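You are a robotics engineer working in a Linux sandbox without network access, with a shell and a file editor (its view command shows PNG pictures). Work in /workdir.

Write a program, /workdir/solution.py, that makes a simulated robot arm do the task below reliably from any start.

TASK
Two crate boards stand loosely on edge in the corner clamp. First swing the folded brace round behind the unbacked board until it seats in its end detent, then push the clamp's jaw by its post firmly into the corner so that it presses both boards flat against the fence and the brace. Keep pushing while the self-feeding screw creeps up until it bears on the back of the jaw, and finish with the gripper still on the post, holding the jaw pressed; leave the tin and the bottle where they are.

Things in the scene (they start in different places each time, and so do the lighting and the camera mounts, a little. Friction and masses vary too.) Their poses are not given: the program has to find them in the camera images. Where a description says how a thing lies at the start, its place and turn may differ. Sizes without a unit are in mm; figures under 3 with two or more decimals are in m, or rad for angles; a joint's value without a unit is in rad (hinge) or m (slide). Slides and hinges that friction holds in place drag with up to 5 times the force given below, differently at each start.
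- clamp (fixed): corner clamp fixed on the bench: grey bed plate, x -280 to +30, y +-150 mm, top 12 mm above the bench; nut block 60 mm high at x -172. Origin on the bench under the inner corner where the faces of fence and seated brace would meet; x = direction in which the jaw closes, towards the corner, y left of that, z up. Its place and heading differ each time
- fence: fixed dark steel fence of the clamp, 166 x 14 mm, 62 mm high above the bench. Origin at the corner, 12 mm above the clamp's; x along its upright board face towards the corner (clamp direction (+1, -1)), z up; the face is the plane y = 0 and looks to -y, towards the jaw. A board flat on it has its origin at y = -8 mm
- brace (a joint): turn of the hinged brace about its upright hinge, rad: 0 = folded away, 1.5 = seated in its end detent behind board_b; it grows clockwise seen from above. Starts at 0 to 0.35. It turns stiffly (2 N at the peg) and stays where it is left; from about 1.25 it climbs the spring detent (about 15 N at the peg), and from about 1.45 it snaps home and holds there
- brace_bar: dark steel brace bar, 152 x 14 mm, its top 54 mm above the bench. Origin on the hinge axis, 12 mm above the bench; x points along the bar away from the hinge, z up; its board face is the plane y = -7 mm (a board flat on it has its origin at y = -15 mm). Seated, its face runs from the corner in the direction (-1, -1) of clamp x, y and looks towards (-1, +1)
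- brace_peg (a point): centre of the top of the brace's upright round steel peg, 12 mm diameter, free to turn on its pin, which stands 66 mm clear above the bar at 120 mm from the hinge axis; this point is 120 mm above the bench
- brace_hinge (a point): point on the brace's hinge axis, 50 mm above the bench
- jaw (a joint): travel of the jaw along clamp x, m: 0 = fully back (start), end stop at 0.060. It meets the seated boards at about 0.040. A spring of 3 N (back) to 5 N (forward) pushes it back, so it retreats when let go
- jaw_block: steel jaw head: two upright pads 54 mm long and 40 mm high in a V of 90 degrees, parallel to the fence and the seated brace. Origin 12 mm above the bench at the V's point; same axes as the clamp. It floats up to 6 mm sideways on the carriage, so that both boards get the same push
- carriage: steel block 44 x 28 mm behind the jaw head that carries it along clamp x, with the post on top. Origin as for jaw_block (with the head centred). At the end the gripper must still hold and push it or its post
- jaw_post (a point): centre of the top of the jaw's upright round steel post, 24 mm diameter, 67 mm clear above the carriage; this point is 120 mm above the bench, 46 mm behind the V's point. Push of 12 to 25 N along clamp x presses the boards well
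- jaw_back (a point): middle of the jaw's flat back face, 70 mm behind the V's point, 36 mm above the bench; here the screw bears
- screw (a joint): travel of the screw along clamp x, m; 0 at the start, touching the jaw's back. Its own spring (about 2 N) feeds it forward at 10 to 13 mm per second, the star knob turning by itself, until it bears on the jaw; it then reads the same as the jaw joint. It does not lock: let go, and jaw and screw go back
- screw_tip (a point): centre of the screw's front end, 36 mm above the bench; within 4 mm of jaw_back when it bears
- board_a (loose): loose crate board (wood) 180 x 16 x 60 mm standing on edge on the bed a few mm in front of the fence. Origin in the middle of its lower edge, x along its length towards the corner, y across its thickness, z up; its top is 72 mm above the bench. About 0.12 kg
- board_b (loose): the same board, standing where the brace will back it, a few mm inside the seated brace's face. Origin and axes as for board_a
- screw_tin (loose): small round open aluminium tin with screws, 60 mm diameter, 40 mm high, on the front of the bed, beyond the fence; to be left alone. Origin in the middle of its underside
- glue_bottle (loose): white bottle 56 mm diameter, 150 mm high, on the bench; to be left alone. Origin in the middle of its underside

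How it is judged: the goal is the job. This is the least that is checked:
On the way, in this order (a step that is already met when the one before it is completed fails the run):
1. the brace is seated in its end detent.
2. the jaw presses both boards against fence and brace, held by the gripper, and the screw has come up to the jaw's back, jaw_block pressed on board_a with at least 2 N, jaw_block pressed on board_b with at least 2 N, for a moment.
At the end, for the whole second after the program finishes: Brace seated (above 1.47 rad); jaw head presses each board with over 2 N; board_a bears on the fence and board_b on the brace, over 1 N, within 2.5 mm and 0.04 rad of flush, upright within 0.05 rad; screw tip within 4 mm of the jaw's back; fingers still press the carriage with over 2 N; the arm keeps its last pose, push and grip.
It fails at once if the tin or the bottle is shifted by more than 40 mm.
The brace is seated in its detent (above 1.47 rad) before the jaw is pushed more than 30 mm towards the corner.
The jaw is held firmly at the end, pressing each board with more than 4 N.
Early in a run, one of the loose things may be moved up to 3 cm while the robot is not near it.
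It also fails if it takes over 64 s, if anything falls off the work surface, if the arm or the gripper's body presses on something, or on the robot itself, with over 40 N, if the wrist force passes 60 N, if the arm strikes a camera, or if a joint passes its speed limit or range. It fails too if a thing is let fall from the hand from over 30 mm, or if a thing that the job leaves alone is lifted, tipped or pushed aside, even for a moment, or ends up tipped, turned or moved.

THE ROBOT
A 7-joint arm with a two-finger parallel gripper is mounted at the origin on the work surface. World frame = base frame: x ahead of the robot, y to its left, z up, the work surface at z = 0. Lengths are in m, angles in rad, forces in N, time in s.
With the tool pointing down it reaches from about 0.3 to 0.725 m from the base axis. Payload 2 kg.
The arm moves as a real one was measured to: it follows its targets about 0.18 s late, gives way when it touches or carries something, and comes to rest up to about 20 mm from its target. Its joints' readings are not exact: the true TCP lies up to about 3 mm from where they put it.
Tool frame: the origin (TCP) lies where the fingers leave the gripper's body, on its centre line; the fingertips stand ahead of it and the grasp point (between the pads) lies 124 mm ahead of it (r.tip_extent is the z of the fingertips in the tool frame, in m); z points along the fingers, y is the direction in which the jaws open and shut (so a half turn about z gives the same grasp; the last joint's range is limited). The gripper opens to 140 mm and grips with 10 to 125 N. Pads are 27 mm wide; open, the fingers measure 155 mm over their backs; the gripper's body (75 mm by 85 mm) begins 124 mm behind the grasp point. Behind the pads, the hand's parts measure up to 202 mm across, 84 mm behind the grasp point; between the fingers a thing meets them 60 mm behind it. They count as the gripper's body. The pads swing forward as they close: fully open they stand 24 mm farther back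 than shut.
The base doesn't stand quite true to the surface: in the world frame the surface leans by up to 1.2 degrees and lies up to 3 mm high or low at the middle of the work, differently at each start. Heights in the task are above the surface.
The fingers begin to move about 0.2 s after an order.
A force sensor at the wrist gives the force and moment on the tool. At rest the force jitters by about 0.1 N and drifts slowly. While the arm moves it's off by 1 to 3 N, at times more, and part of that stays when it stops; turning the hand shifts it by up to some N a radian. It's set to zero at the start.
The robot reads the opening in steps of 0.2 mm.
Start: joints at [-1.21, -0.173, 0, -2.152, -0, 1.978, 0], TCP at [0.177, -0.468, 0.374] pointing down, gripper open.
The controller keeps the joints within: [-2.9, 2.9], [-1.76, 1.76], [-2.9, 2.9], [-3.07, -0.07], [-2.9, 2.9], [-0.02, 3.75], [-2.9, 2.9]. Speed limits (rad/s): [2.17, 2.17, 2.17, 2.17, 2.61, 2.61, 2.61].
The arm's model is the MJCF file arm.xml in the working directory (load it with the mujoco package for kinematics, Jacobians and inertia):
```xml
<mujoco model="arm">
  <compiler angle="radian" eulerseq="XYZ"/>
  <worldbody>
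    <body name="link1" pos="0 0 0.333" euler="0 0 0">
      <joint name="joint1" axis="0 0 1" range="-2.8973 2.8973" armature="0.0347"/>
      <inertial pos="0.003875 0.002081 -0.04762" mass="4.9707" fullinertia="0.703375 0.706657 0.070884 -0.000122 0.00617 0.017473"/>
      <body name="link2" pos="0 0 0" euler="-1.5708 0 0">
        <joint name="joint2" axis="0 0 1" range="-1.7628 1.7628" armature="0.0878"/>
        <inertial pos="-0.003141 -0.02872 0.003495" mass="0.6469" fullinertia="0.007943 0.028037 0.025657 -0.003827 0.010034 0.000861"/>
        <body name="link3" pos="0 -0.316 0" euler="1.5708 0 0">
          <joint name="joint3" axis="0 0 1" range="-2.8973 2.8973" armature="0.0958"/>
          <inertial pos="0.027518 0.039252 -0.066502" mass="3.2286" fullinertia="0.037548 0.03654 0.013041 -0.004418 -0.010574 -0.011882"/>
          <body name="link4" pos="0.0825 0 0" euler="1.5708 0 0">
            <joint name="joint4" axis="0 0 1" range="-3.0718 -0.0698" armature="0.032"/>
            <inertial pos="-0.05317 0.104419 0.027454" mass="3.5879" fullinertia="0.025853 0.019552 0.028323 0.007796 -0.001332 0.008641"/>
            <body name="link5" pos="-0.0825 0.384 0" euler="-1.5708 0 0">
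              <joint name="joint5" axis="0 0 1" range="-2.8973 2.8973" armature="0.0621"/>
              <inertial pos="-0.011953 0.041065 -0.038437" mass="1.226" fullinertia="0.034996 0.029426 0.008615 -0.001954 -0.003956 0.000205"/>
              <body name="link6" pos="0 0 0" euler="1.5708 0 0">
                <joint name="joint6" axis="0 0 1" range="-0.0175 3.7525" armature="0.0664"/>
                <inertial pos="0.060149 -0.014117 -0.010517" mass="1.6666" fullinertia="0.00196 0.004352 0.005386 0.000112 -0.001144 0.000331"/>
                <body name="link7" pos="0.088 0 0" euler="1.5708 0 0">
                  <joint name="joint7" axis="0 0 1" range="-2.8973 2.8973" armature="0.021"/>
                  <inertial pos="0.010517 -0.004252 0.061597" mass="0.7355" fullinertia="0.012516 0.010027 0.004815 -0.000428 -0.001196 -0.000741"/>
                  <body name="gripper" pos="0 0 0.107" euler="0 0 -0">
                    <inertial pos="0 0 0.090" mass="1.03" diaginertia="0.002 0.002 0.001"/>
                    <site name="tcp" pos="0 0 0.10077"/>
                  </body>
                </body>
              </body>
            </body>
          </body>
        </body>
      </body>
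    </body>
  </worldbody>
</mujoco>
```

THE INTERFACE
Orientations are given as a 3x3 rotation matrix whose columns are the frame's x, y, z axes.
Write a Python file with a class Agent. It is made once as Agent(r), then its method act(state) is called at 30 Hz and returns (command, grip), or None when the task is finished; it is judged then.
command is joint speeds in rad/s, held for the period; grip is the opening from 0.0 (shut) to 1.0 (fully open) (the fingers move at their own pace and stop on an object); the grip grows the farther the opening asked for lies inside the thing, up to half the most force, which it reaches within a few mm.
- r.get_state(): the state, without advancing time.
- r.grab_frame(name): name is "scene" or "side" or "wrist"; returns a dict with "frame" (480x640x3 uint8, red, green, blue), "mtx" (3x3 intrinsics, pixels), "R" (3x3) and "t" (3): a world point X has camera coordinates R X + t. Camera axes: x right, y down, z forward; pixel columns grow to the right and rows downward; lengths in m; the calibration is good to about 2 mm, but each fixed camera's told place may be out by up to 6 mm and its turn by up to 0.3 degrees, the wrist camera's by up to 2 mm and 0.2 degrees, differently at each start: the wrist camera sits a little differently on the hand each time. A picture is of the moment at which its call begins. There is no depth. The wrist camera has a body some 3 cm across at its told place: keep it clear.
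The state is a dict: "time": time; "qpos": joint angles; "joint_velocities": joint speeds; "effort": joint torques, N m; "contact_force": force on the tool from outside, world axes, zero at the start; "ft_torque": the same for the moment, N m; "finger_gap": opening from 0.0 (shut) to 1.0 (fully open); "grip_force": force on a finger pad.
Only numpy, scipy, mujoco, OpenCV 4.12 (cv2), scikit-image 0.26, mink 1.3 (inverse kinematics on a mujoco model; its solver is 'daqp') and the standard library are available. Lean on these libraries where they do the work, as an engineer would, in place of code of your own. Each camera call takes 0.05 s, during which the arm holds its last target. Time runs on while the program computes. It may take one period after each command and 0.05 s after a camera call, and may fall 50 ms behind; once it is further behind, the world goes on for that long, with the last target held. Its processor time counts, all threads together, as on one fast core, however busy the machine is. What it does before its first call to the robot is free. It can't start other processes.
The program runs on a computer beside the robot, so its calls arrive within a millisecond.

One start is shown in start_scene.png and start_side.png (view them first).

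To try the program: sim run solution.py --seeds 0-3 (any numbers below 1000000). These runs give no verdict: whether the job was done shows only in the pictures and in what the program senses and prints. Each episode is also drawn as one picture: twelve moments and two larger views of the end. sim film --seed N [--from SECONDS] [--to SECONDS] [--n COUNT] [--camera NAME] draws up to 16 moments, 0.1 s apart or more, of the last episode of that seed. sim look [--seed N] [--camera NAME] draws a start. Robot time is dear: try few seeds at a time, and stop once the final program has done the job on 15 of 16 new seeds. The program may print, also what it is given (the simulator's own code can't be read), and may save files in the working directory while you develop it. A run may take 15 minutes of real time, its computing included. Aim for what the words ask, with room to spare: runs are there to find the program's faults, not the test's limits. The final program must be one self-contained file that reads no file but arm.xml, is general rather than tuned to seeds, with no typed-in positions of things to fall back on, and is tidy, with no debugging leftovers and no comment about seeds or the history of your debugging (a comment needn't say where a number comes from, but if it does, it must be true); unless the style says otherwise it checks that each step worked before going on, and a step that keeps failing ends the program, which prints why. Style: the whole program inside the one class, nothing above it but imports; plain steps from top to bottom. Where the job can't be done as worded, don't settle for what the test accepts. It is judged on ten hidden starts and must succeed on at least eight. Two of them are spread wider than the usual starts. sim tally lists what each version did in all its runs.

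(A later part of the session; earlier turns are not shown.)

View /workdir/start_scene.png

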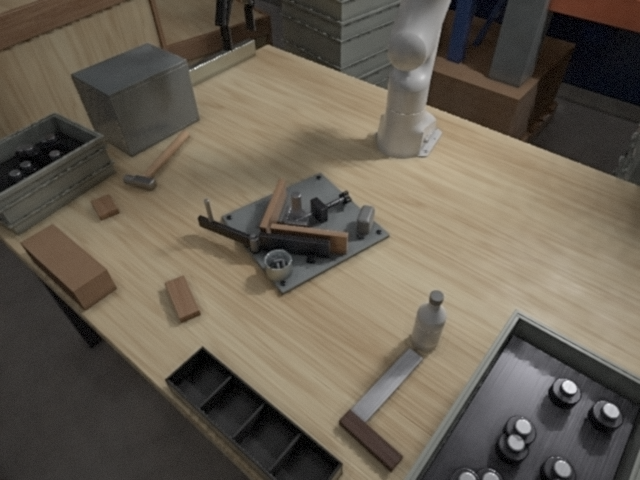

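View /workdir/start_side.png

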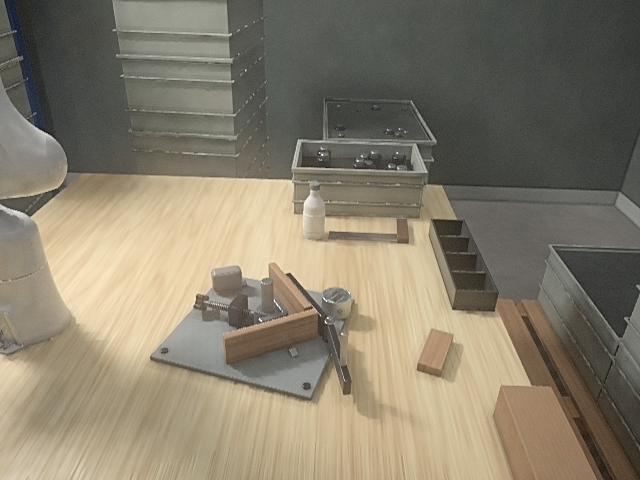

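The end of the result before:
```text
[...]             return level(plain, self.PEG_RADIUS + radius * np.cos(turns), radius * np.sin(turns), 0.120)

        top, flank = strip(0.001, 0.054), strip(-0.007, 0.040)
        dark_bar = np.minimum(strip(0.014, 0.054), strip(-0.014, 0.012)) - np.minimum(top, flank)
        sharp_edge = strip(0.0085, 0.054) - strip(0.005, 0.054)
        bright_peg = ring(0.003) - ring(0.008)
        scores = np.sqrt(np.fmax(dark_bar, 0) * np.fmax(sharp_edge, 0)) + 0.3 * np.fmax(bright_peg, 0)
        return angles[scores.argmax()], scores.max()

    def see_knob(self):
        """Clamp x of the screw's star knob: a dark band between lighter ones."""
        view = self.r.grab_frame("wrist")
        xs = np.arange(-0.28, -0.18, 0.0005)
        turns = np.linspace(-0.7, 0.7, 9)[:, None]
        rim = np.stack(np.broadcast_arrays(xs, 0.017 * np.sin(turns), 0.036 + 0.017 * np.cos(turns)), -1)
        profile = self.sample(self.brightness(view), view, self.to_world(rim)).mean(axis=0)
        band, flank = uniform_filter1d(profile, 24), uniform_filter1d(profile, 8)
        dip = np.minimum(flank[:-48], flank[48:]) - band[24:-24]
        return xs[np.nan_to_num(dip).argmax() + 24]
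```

```bash
cd /workdir; sim run solution.py --seeds 100-107
```

```text
seed 100: ran (35.08 s, 0.96 s of it while the program computed)
  peaks (forces smoothed over 0.04 s; joint_speed as a share of its limit): {'wrist_N': 30.26, 'joint_speed': 0.52}
  printed:
    Brace: end stop felt, seen at 1.494 rad with contrast 0.28
    Jaw pushed 40.7 mm, screw fed 41.0 mm
    Done: holding the jaw with 20 N
seed 101: ran (35.88 s, 0.83 s of it while the program computed)
  peaks (forces smoothed over 0.04 s; joint_speed as a share of its limit): {'wrist_N': 30.33, 'joint_speed': 0.49}
  printed:
    Brace: end stop felt, seen at 1.494 rad with contrast 0.61
    Jaw pushed 39.3 mm, screw fed 39.5 mm
    Done: holding the jaw with 20 N
seed 102: ran (36.18 s, 0.83 s of it while the program computed)
  peaks (forces smoothed over 0.04 s; joint_speed as a share of its limit): {'wrist_N': 29.87, 'joint_speed': 0.47}
  printed:
    Brace: end stop felt, seen at 1.494 rad with contrast 0.60
    Jaw pushed 39.9 mm, screw fed 40.0 mm
    Done: holding the jaw with 20 N
seed 103: ran (35.9 s, 0.58 s of it while the program computed)
  peaks (forces smoothed over 0.04 s; joint_speed as a share of its limit): {'wrist_N': 29.9, 'joint_speed': 0.51}
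  printed:
    Brace: end stop felt, seen at 1.498 rad with contrast 0.52
    Jaw pushed 40.0 mm, screw fed 40.0 mm
    Done: holding the jaw with 20 N
seed 104: ran (37.12 s, 0.5 s of it while the program computed)
  peaks (forces smoothed over 0.04 s; joint_speed as a share of its limit): {'wrist_N': 30.53, 'joint_speed': 0.46}
  printed:
    Brace: end stop felt, seen at 1.502 rad with contrast 0.35
    Jaw pushed 39.9 mm, screw fed 38.0 mm
    Done: holding the jaw with 20 N
seed 105: ran (38.02 s, 0.87 s of it while the program computed)
  peaks (forces smoothed over 0.04 s; joint_speed as a share of its limit): {'wrist_N': 30.61, 'joint_speed': 0.47}
  printed:
    Brace: end stop felt, seen at 1.478 rad with contrast 0.41
    Jaw pushed 40.6 mm, screw fed 40.5 mm
    Done: holding the jaw with 20 N
seed 106: ran (35.17 s, 0.52 s of it while the program computed)
  peaks (forces smoothed over 0.04 s; joint_speed as a share of its limit): {'wrist_N': 30.06, 'joint_speed': 0.49}
  printed:
    Brace: end stop felt, seen at 1.502 rad with contrast 0.41
    Jaw pushed 39.9 mm, screw fed 41.5 mm
    Done: holding the jaw with 20 N
seed 107: ran (34.79 s, 0.88 s of it while the program computed)
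  peaks (forces smoothed over 0.04 s; joint_speed as a share of its limit): {'wrist_N': 30.06, 'joint_speed': 0.51}
  printed:
    Brace: end stop felt, seen at 1.482 rad with contrast 0.58
    Jaw pushed 40.6 mm, screw fed 41.5 mm
    Done: holding the jaw with 20 N
seed 100 drawn, picture: /workdir/pics/film_20_100.png
seed 101 drawn, picture: /workdir/pics/film_20_101.png
seed 102 drawn, picture: /workdir/pics/film_20_102.png
seed 103 drawn, picture: /workdir/pics/film_20_103.png
seed 104 drawn, picture: /workdir/pics/film_20_104.png
seed 105 drawn, picture: /workdir/pics/film_20_105.png
seed 106 drawn, picture: /workdir/pics/film_20_106.png
seed 107 drawn, picture: /workdir/pics/film_20_107.png
8 run
```

```bash
cd /workdir; cat > dev/ends.py <<'E'
import cv2,sys,numpy as np
im=[cv2.imread(f)[675:] for f in sys.argv[1:]]
im=[np.hstack([a[40:400,130:600],a[100:400,770:1100].repeat(1,0)[:300].copy() if 0 else cv2.resize(a[130:390,770:1110],(470,360))]) for a in im]
cv2.imwrite('m.png',np.vstack([np.hstack(im[i:i+2]) for i in range(0,len(im),2)]))
E
python dev/ends.py pics/film_20_10*.png
```

View /workdir/m.png

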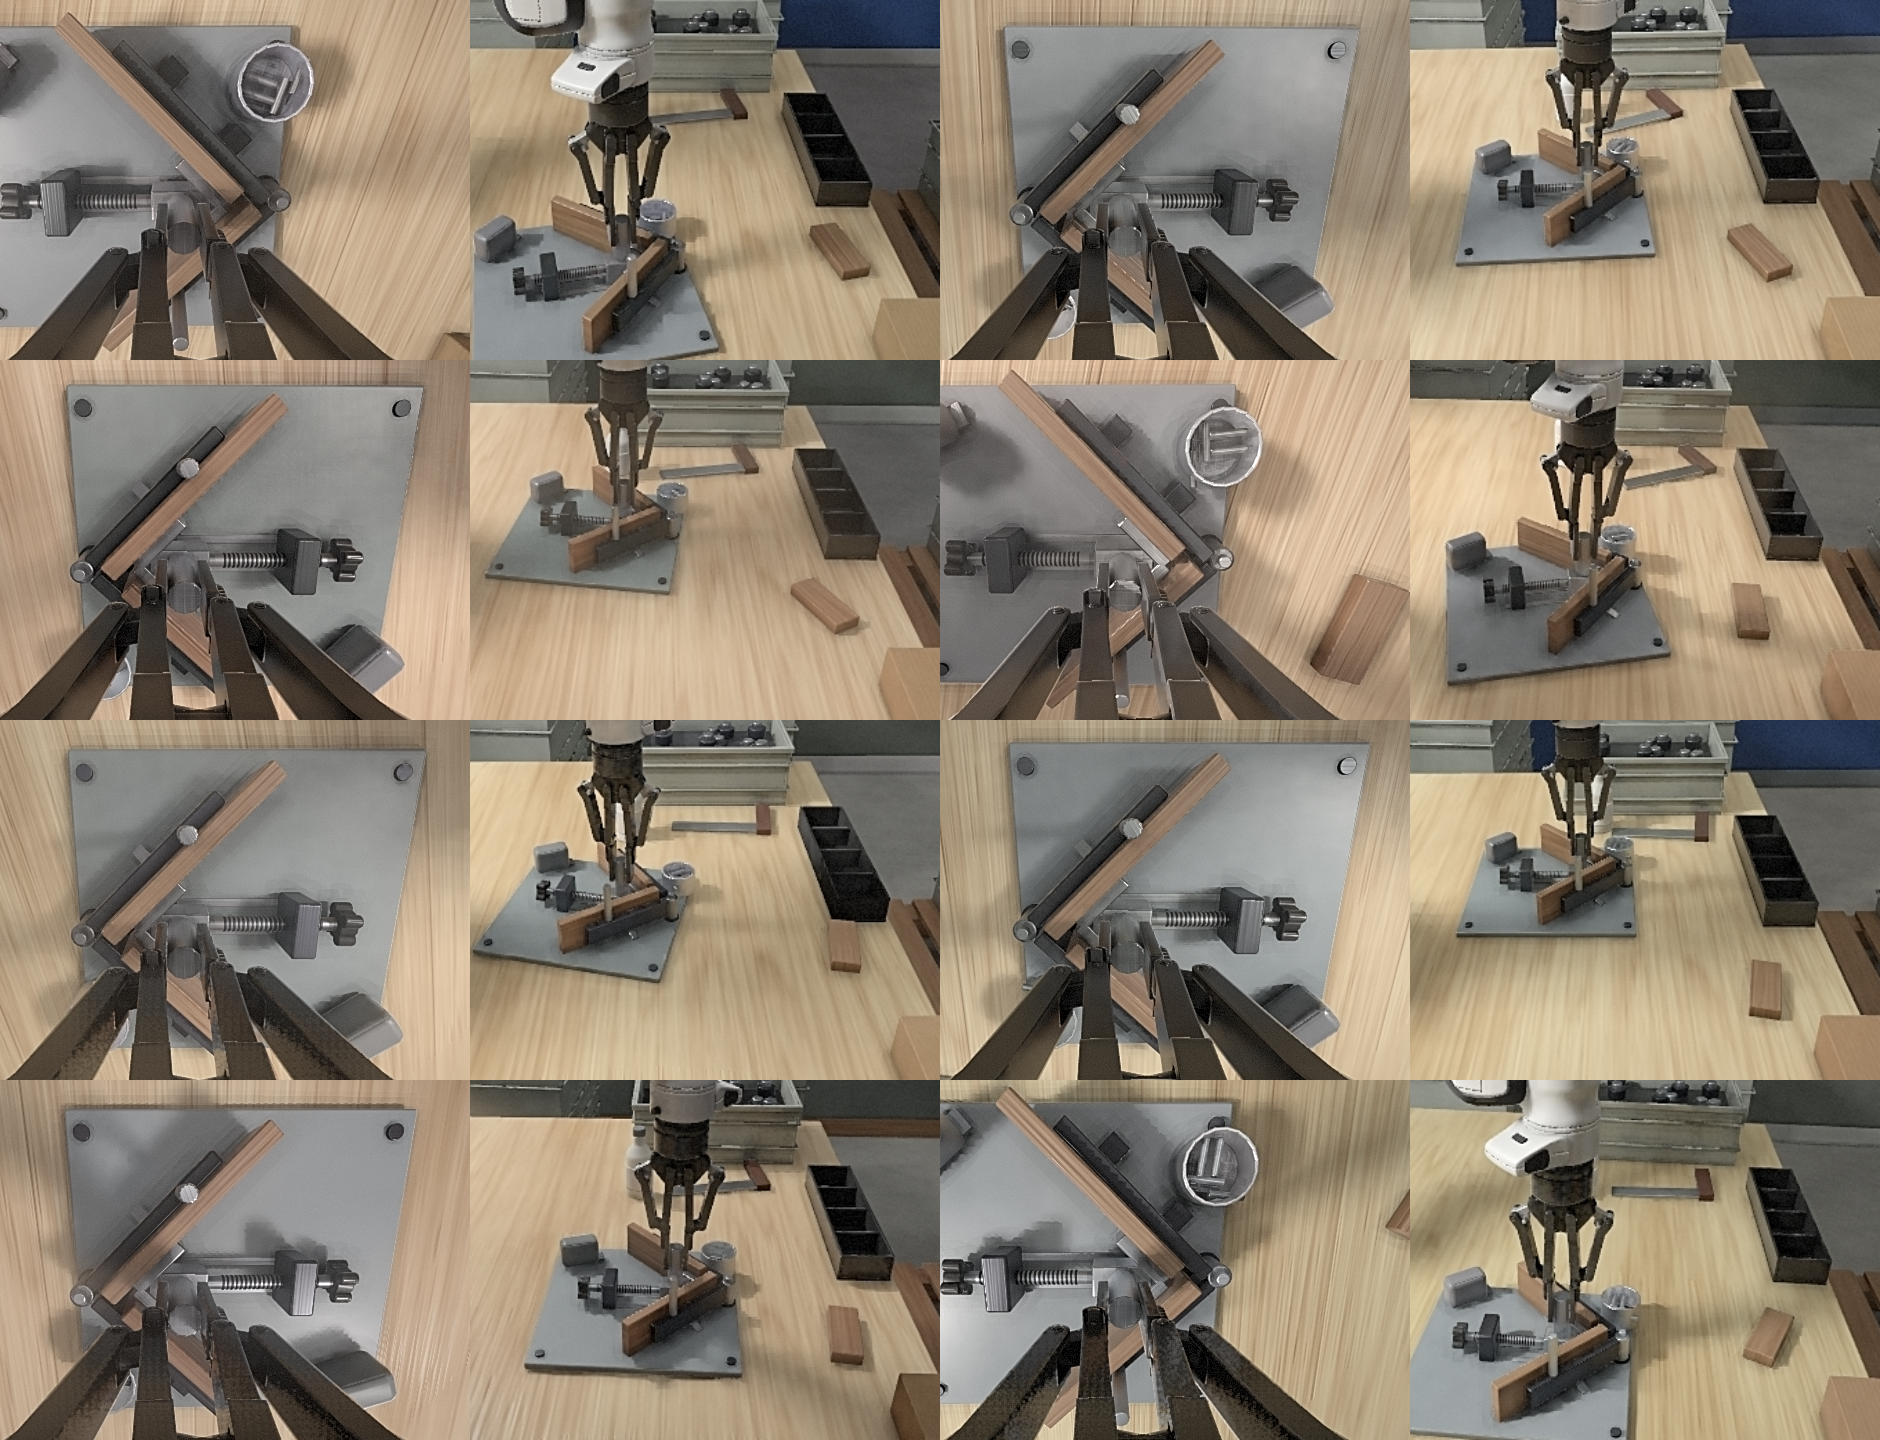

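```bash
cd /workdir; sim run solution.py --seeds 108-115 | grep -v drawn; python dev/ends.py $(ls -t pics/film_*_1[01][0-9].png | head -8 | sort); sim tally
```

View /workdir/m.png

```text
seed 108: ran (35.37 s, 0.78 s of it while the program computed)
  peaks (forces smoothed over 0.04 s; joint_speed as a share of its limit): {'wrist_N': 30.4, 'joint_speed': 0.49}
  printed:
    Brace: end stop felt, seen at 1.494 rad with contrast 0.38
    Jaw pushed 38.7 mm, screw fed 34.0 mm
    Done: holding the jaw with 20 N
seed 109: ran (35.54 s, 0.96 s of it while the program computed)
  peaks (forces smoothed over 0.04 s; joint_speed as a share of its limit): {'wrist_N': 30.51, 'joint_speed': 0.49}
  printed:
    Brace: end stop felt, seen at 1.494 rad with contrast 0.64
    Jaw pushed 39.8 mm, screw fed 40.0 mm
    Done: holding the jaw with 20 N
seed 110: ran (37.76 s, 0.94 s of it while the program computed)
  peaks (forces smoothed over 0.04 s; joint_speed as a share of its limit): {'wrist_N': 30.22, 'joint_speed': 0.46}
  printed:
    Brace: end stop felt, seen at 1.510 rad with contrast 0.55
    Jaw pushed 37.8 mm, screw fed 37.0 mm
    Done: holding the jaw with 20 N
seed 111: ran (35.43 s, 0.78 s of it while the program computed)
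  peaks (forces smoothed over 0.04 s; joint_speed as a share of its limit): {'wrist_N': 29.96, 'joint_speed': 0.51}
  printed:
    Brace: end stop felt, seen at 1.502 rad with contrast 0.37
    Jaw pushed 40.0 mm, screw fed 40.0 mm
    Done: holding the jaw with 20 N
seed 112: ran (36.6 s, 0.62 s of it while the program computed)
  peaks (forces smoothed over 0.04 s; joint_speed as a share of its limit): {'wrist_N': 30.36, 'joint_speed': 0.46}
  printed:
    Brace: end stop felt, seen at 1.494 rad with contrast 0.59
    Jaw pushed 39.4 mm, screw fed 38.5 mm
    Done: holding the jaw with 20 N
seed 113: ran (35.03 s, 1.02 s of it while the program computed)
  peaks (forces smoothed over 0.04 s; joint_speed as a share of its limit): {'wrist_N': 30.05, 'joint_speed': 0.51}
  printed:
    Brace: end stop felt, seen at 1.498 rad with contrast 0.63
    Jaw pushed 40.6 mm, screw fed 40.0 mm
    Done: holding the jaw with 20 N
seed 114: ran (34.94 s, 1.09 s of it while the program computed)
  peaks (forces smoothed over 0.04 s; joint_speed as a share of its limit): {'wrist_N': 30.52, 'joint_speed': 0.5}
  printed:
    Brace: end stop felt, seen at 1.502 rad with contrast 0.64
    Jaw pushed 39.9 mm, screw fed 40.0 mm
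    Done: holding the jaw with 20 N
seed 115: ran (34.63 s, 0.74 s of it while the program computed)
  peaks (forces smoothed over 0.04 s; joint_speed as a share of its limit): {'wrist_N': 30.53, 'joint_speed': 0.51}
  printed:
    Brace: end stop felt, seen at 1.490 rad with contrast 0.61
    Jaw pushed 40.6 mm, screw fed 40.0 mm
    Done: holding the jaw with 20 N
8 run
version 1, dev/collect.py: 1 runs, on seeds 0; peak wrist force 1 N, highest fall 0 mm, largest shift of a thing to be left alone 0 mm
version 2, dev/logged.py: 1 runs, on seeds 0; peak wrist force 27 N, highest fall 0 mm, largest shift of a thing to be left alone 0 mm
version 3, dev/logged.py: 4 runs, on seeds 1-4; peak wrist force 30 N, highest fall 0 mm, largest shift of a thing to be left alone 0 mm
version 4, dev/logged.py: 6 runs, on seeds 5-10; peak wrist force 30 N, highest fall 0 mm, largest shift of a thing to be left alone 0 mm
version 5, solution.py as it stands: 16 runs, on seeds 100-115; peak wrist force 31 N, highest fall 0 mm, largest shift of a thing to be left alone 0 mm
```

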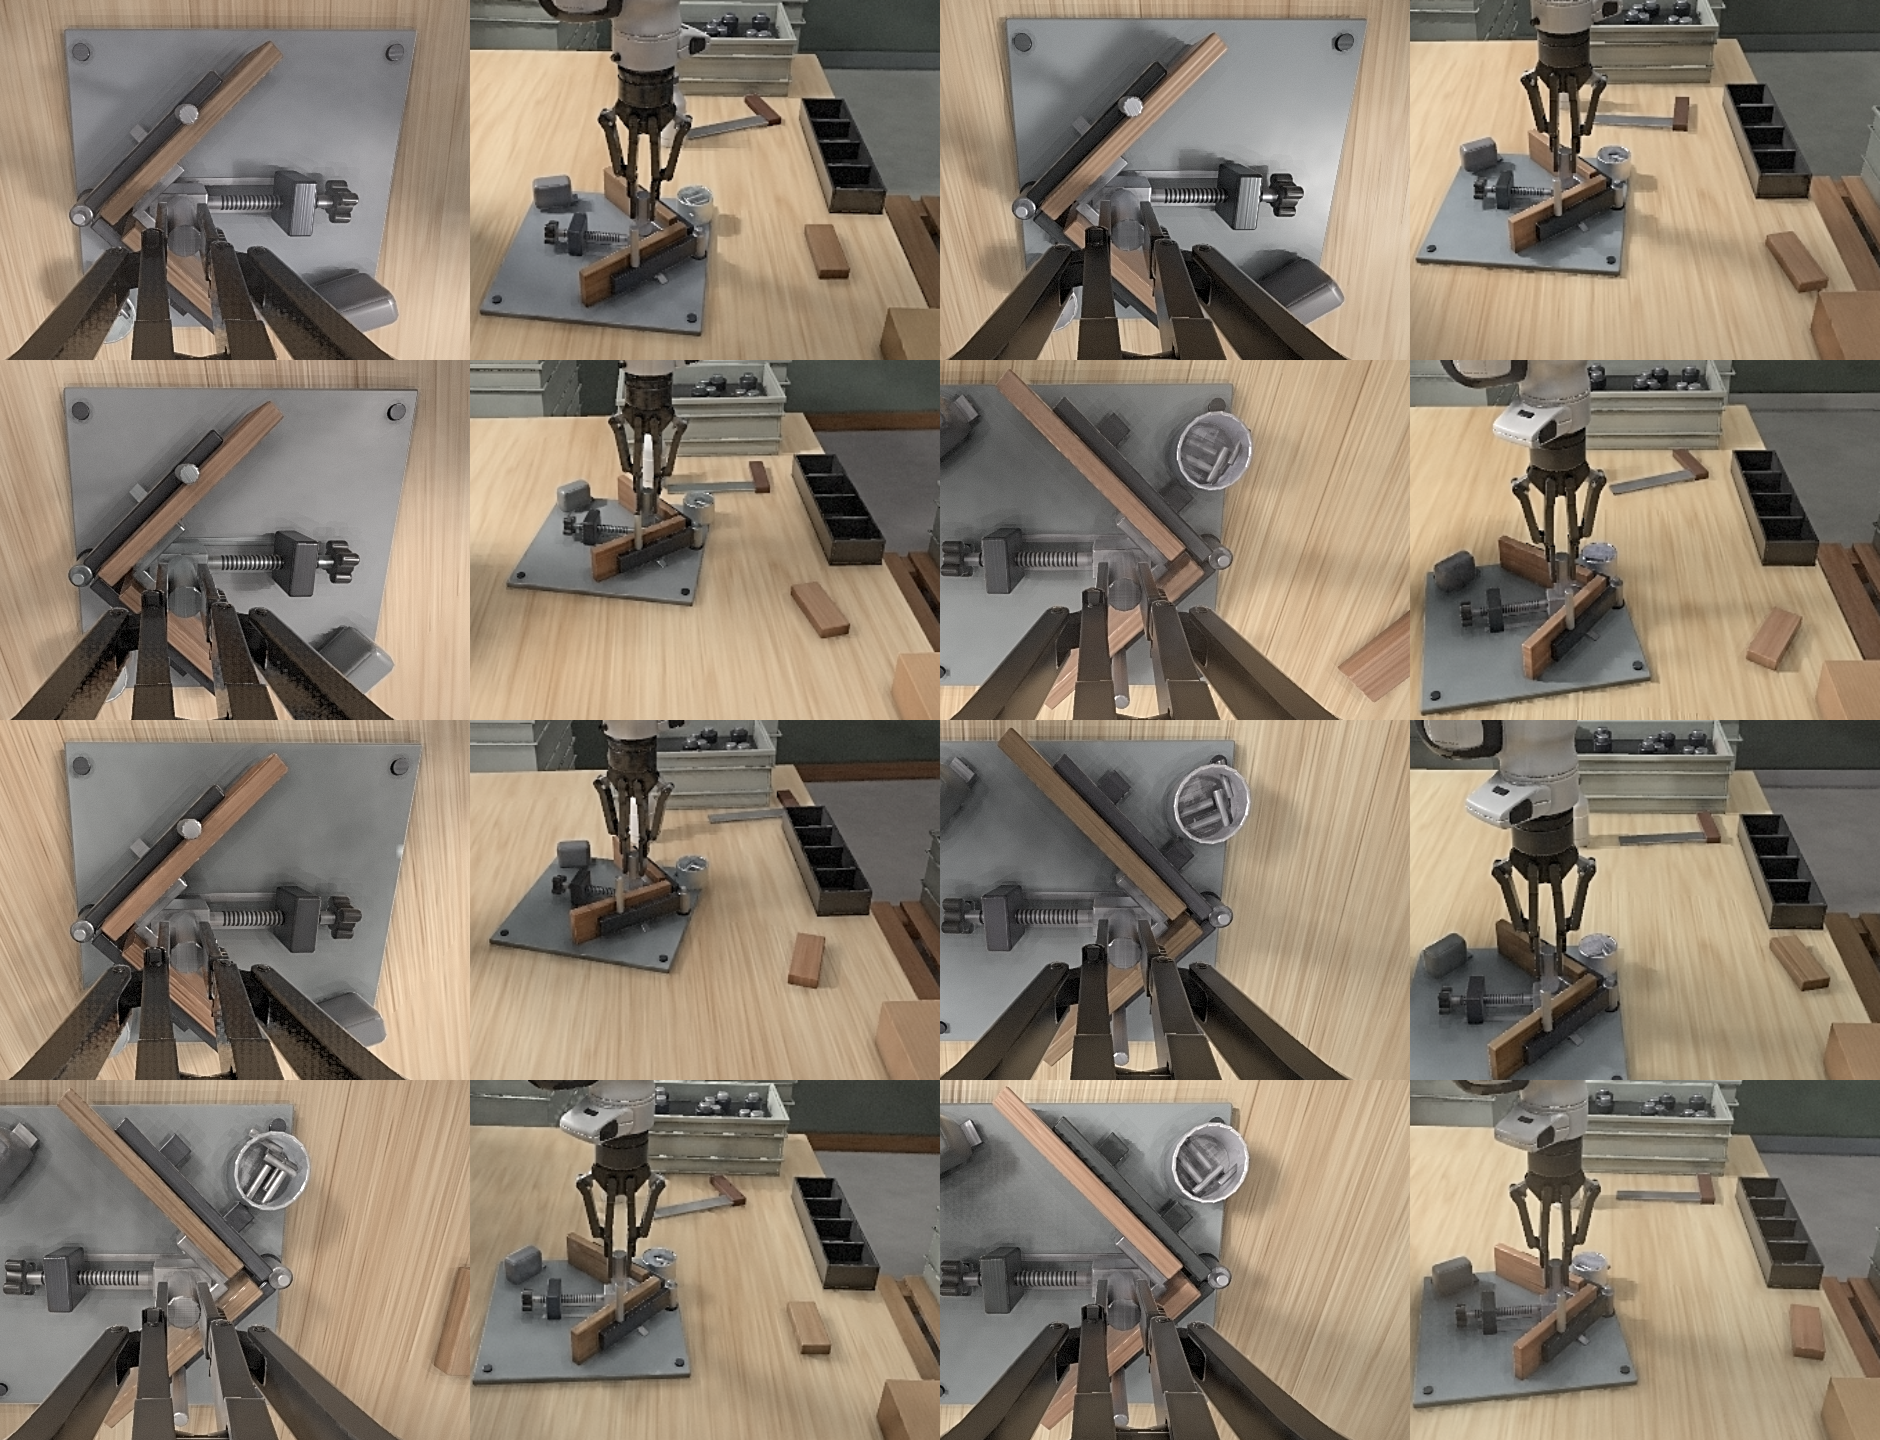

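```bash
cd /workdir; python -c "
import cv2,glob,numpy as np
im=[cv2.resize(cv2.imread(glob.glob(f'pics/film_*_{s}.png')[0])[675:][170:300,250:510],None,fx=4,fy=4,interpolation=cv2.INTER_CUBIC) for s in (108,109)]
cv2.imwrite('m.png',np.vstack(im))"
```

View /workdir/m.png

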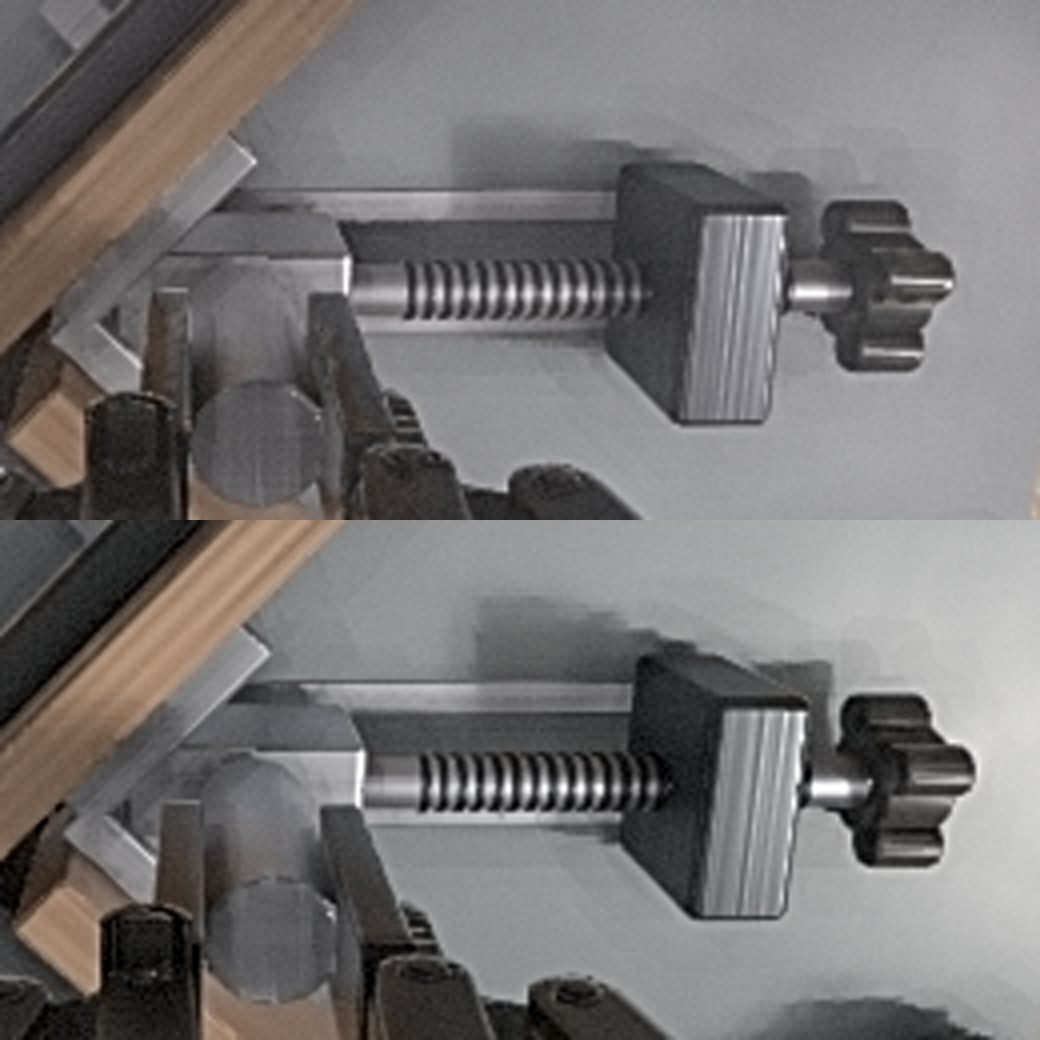

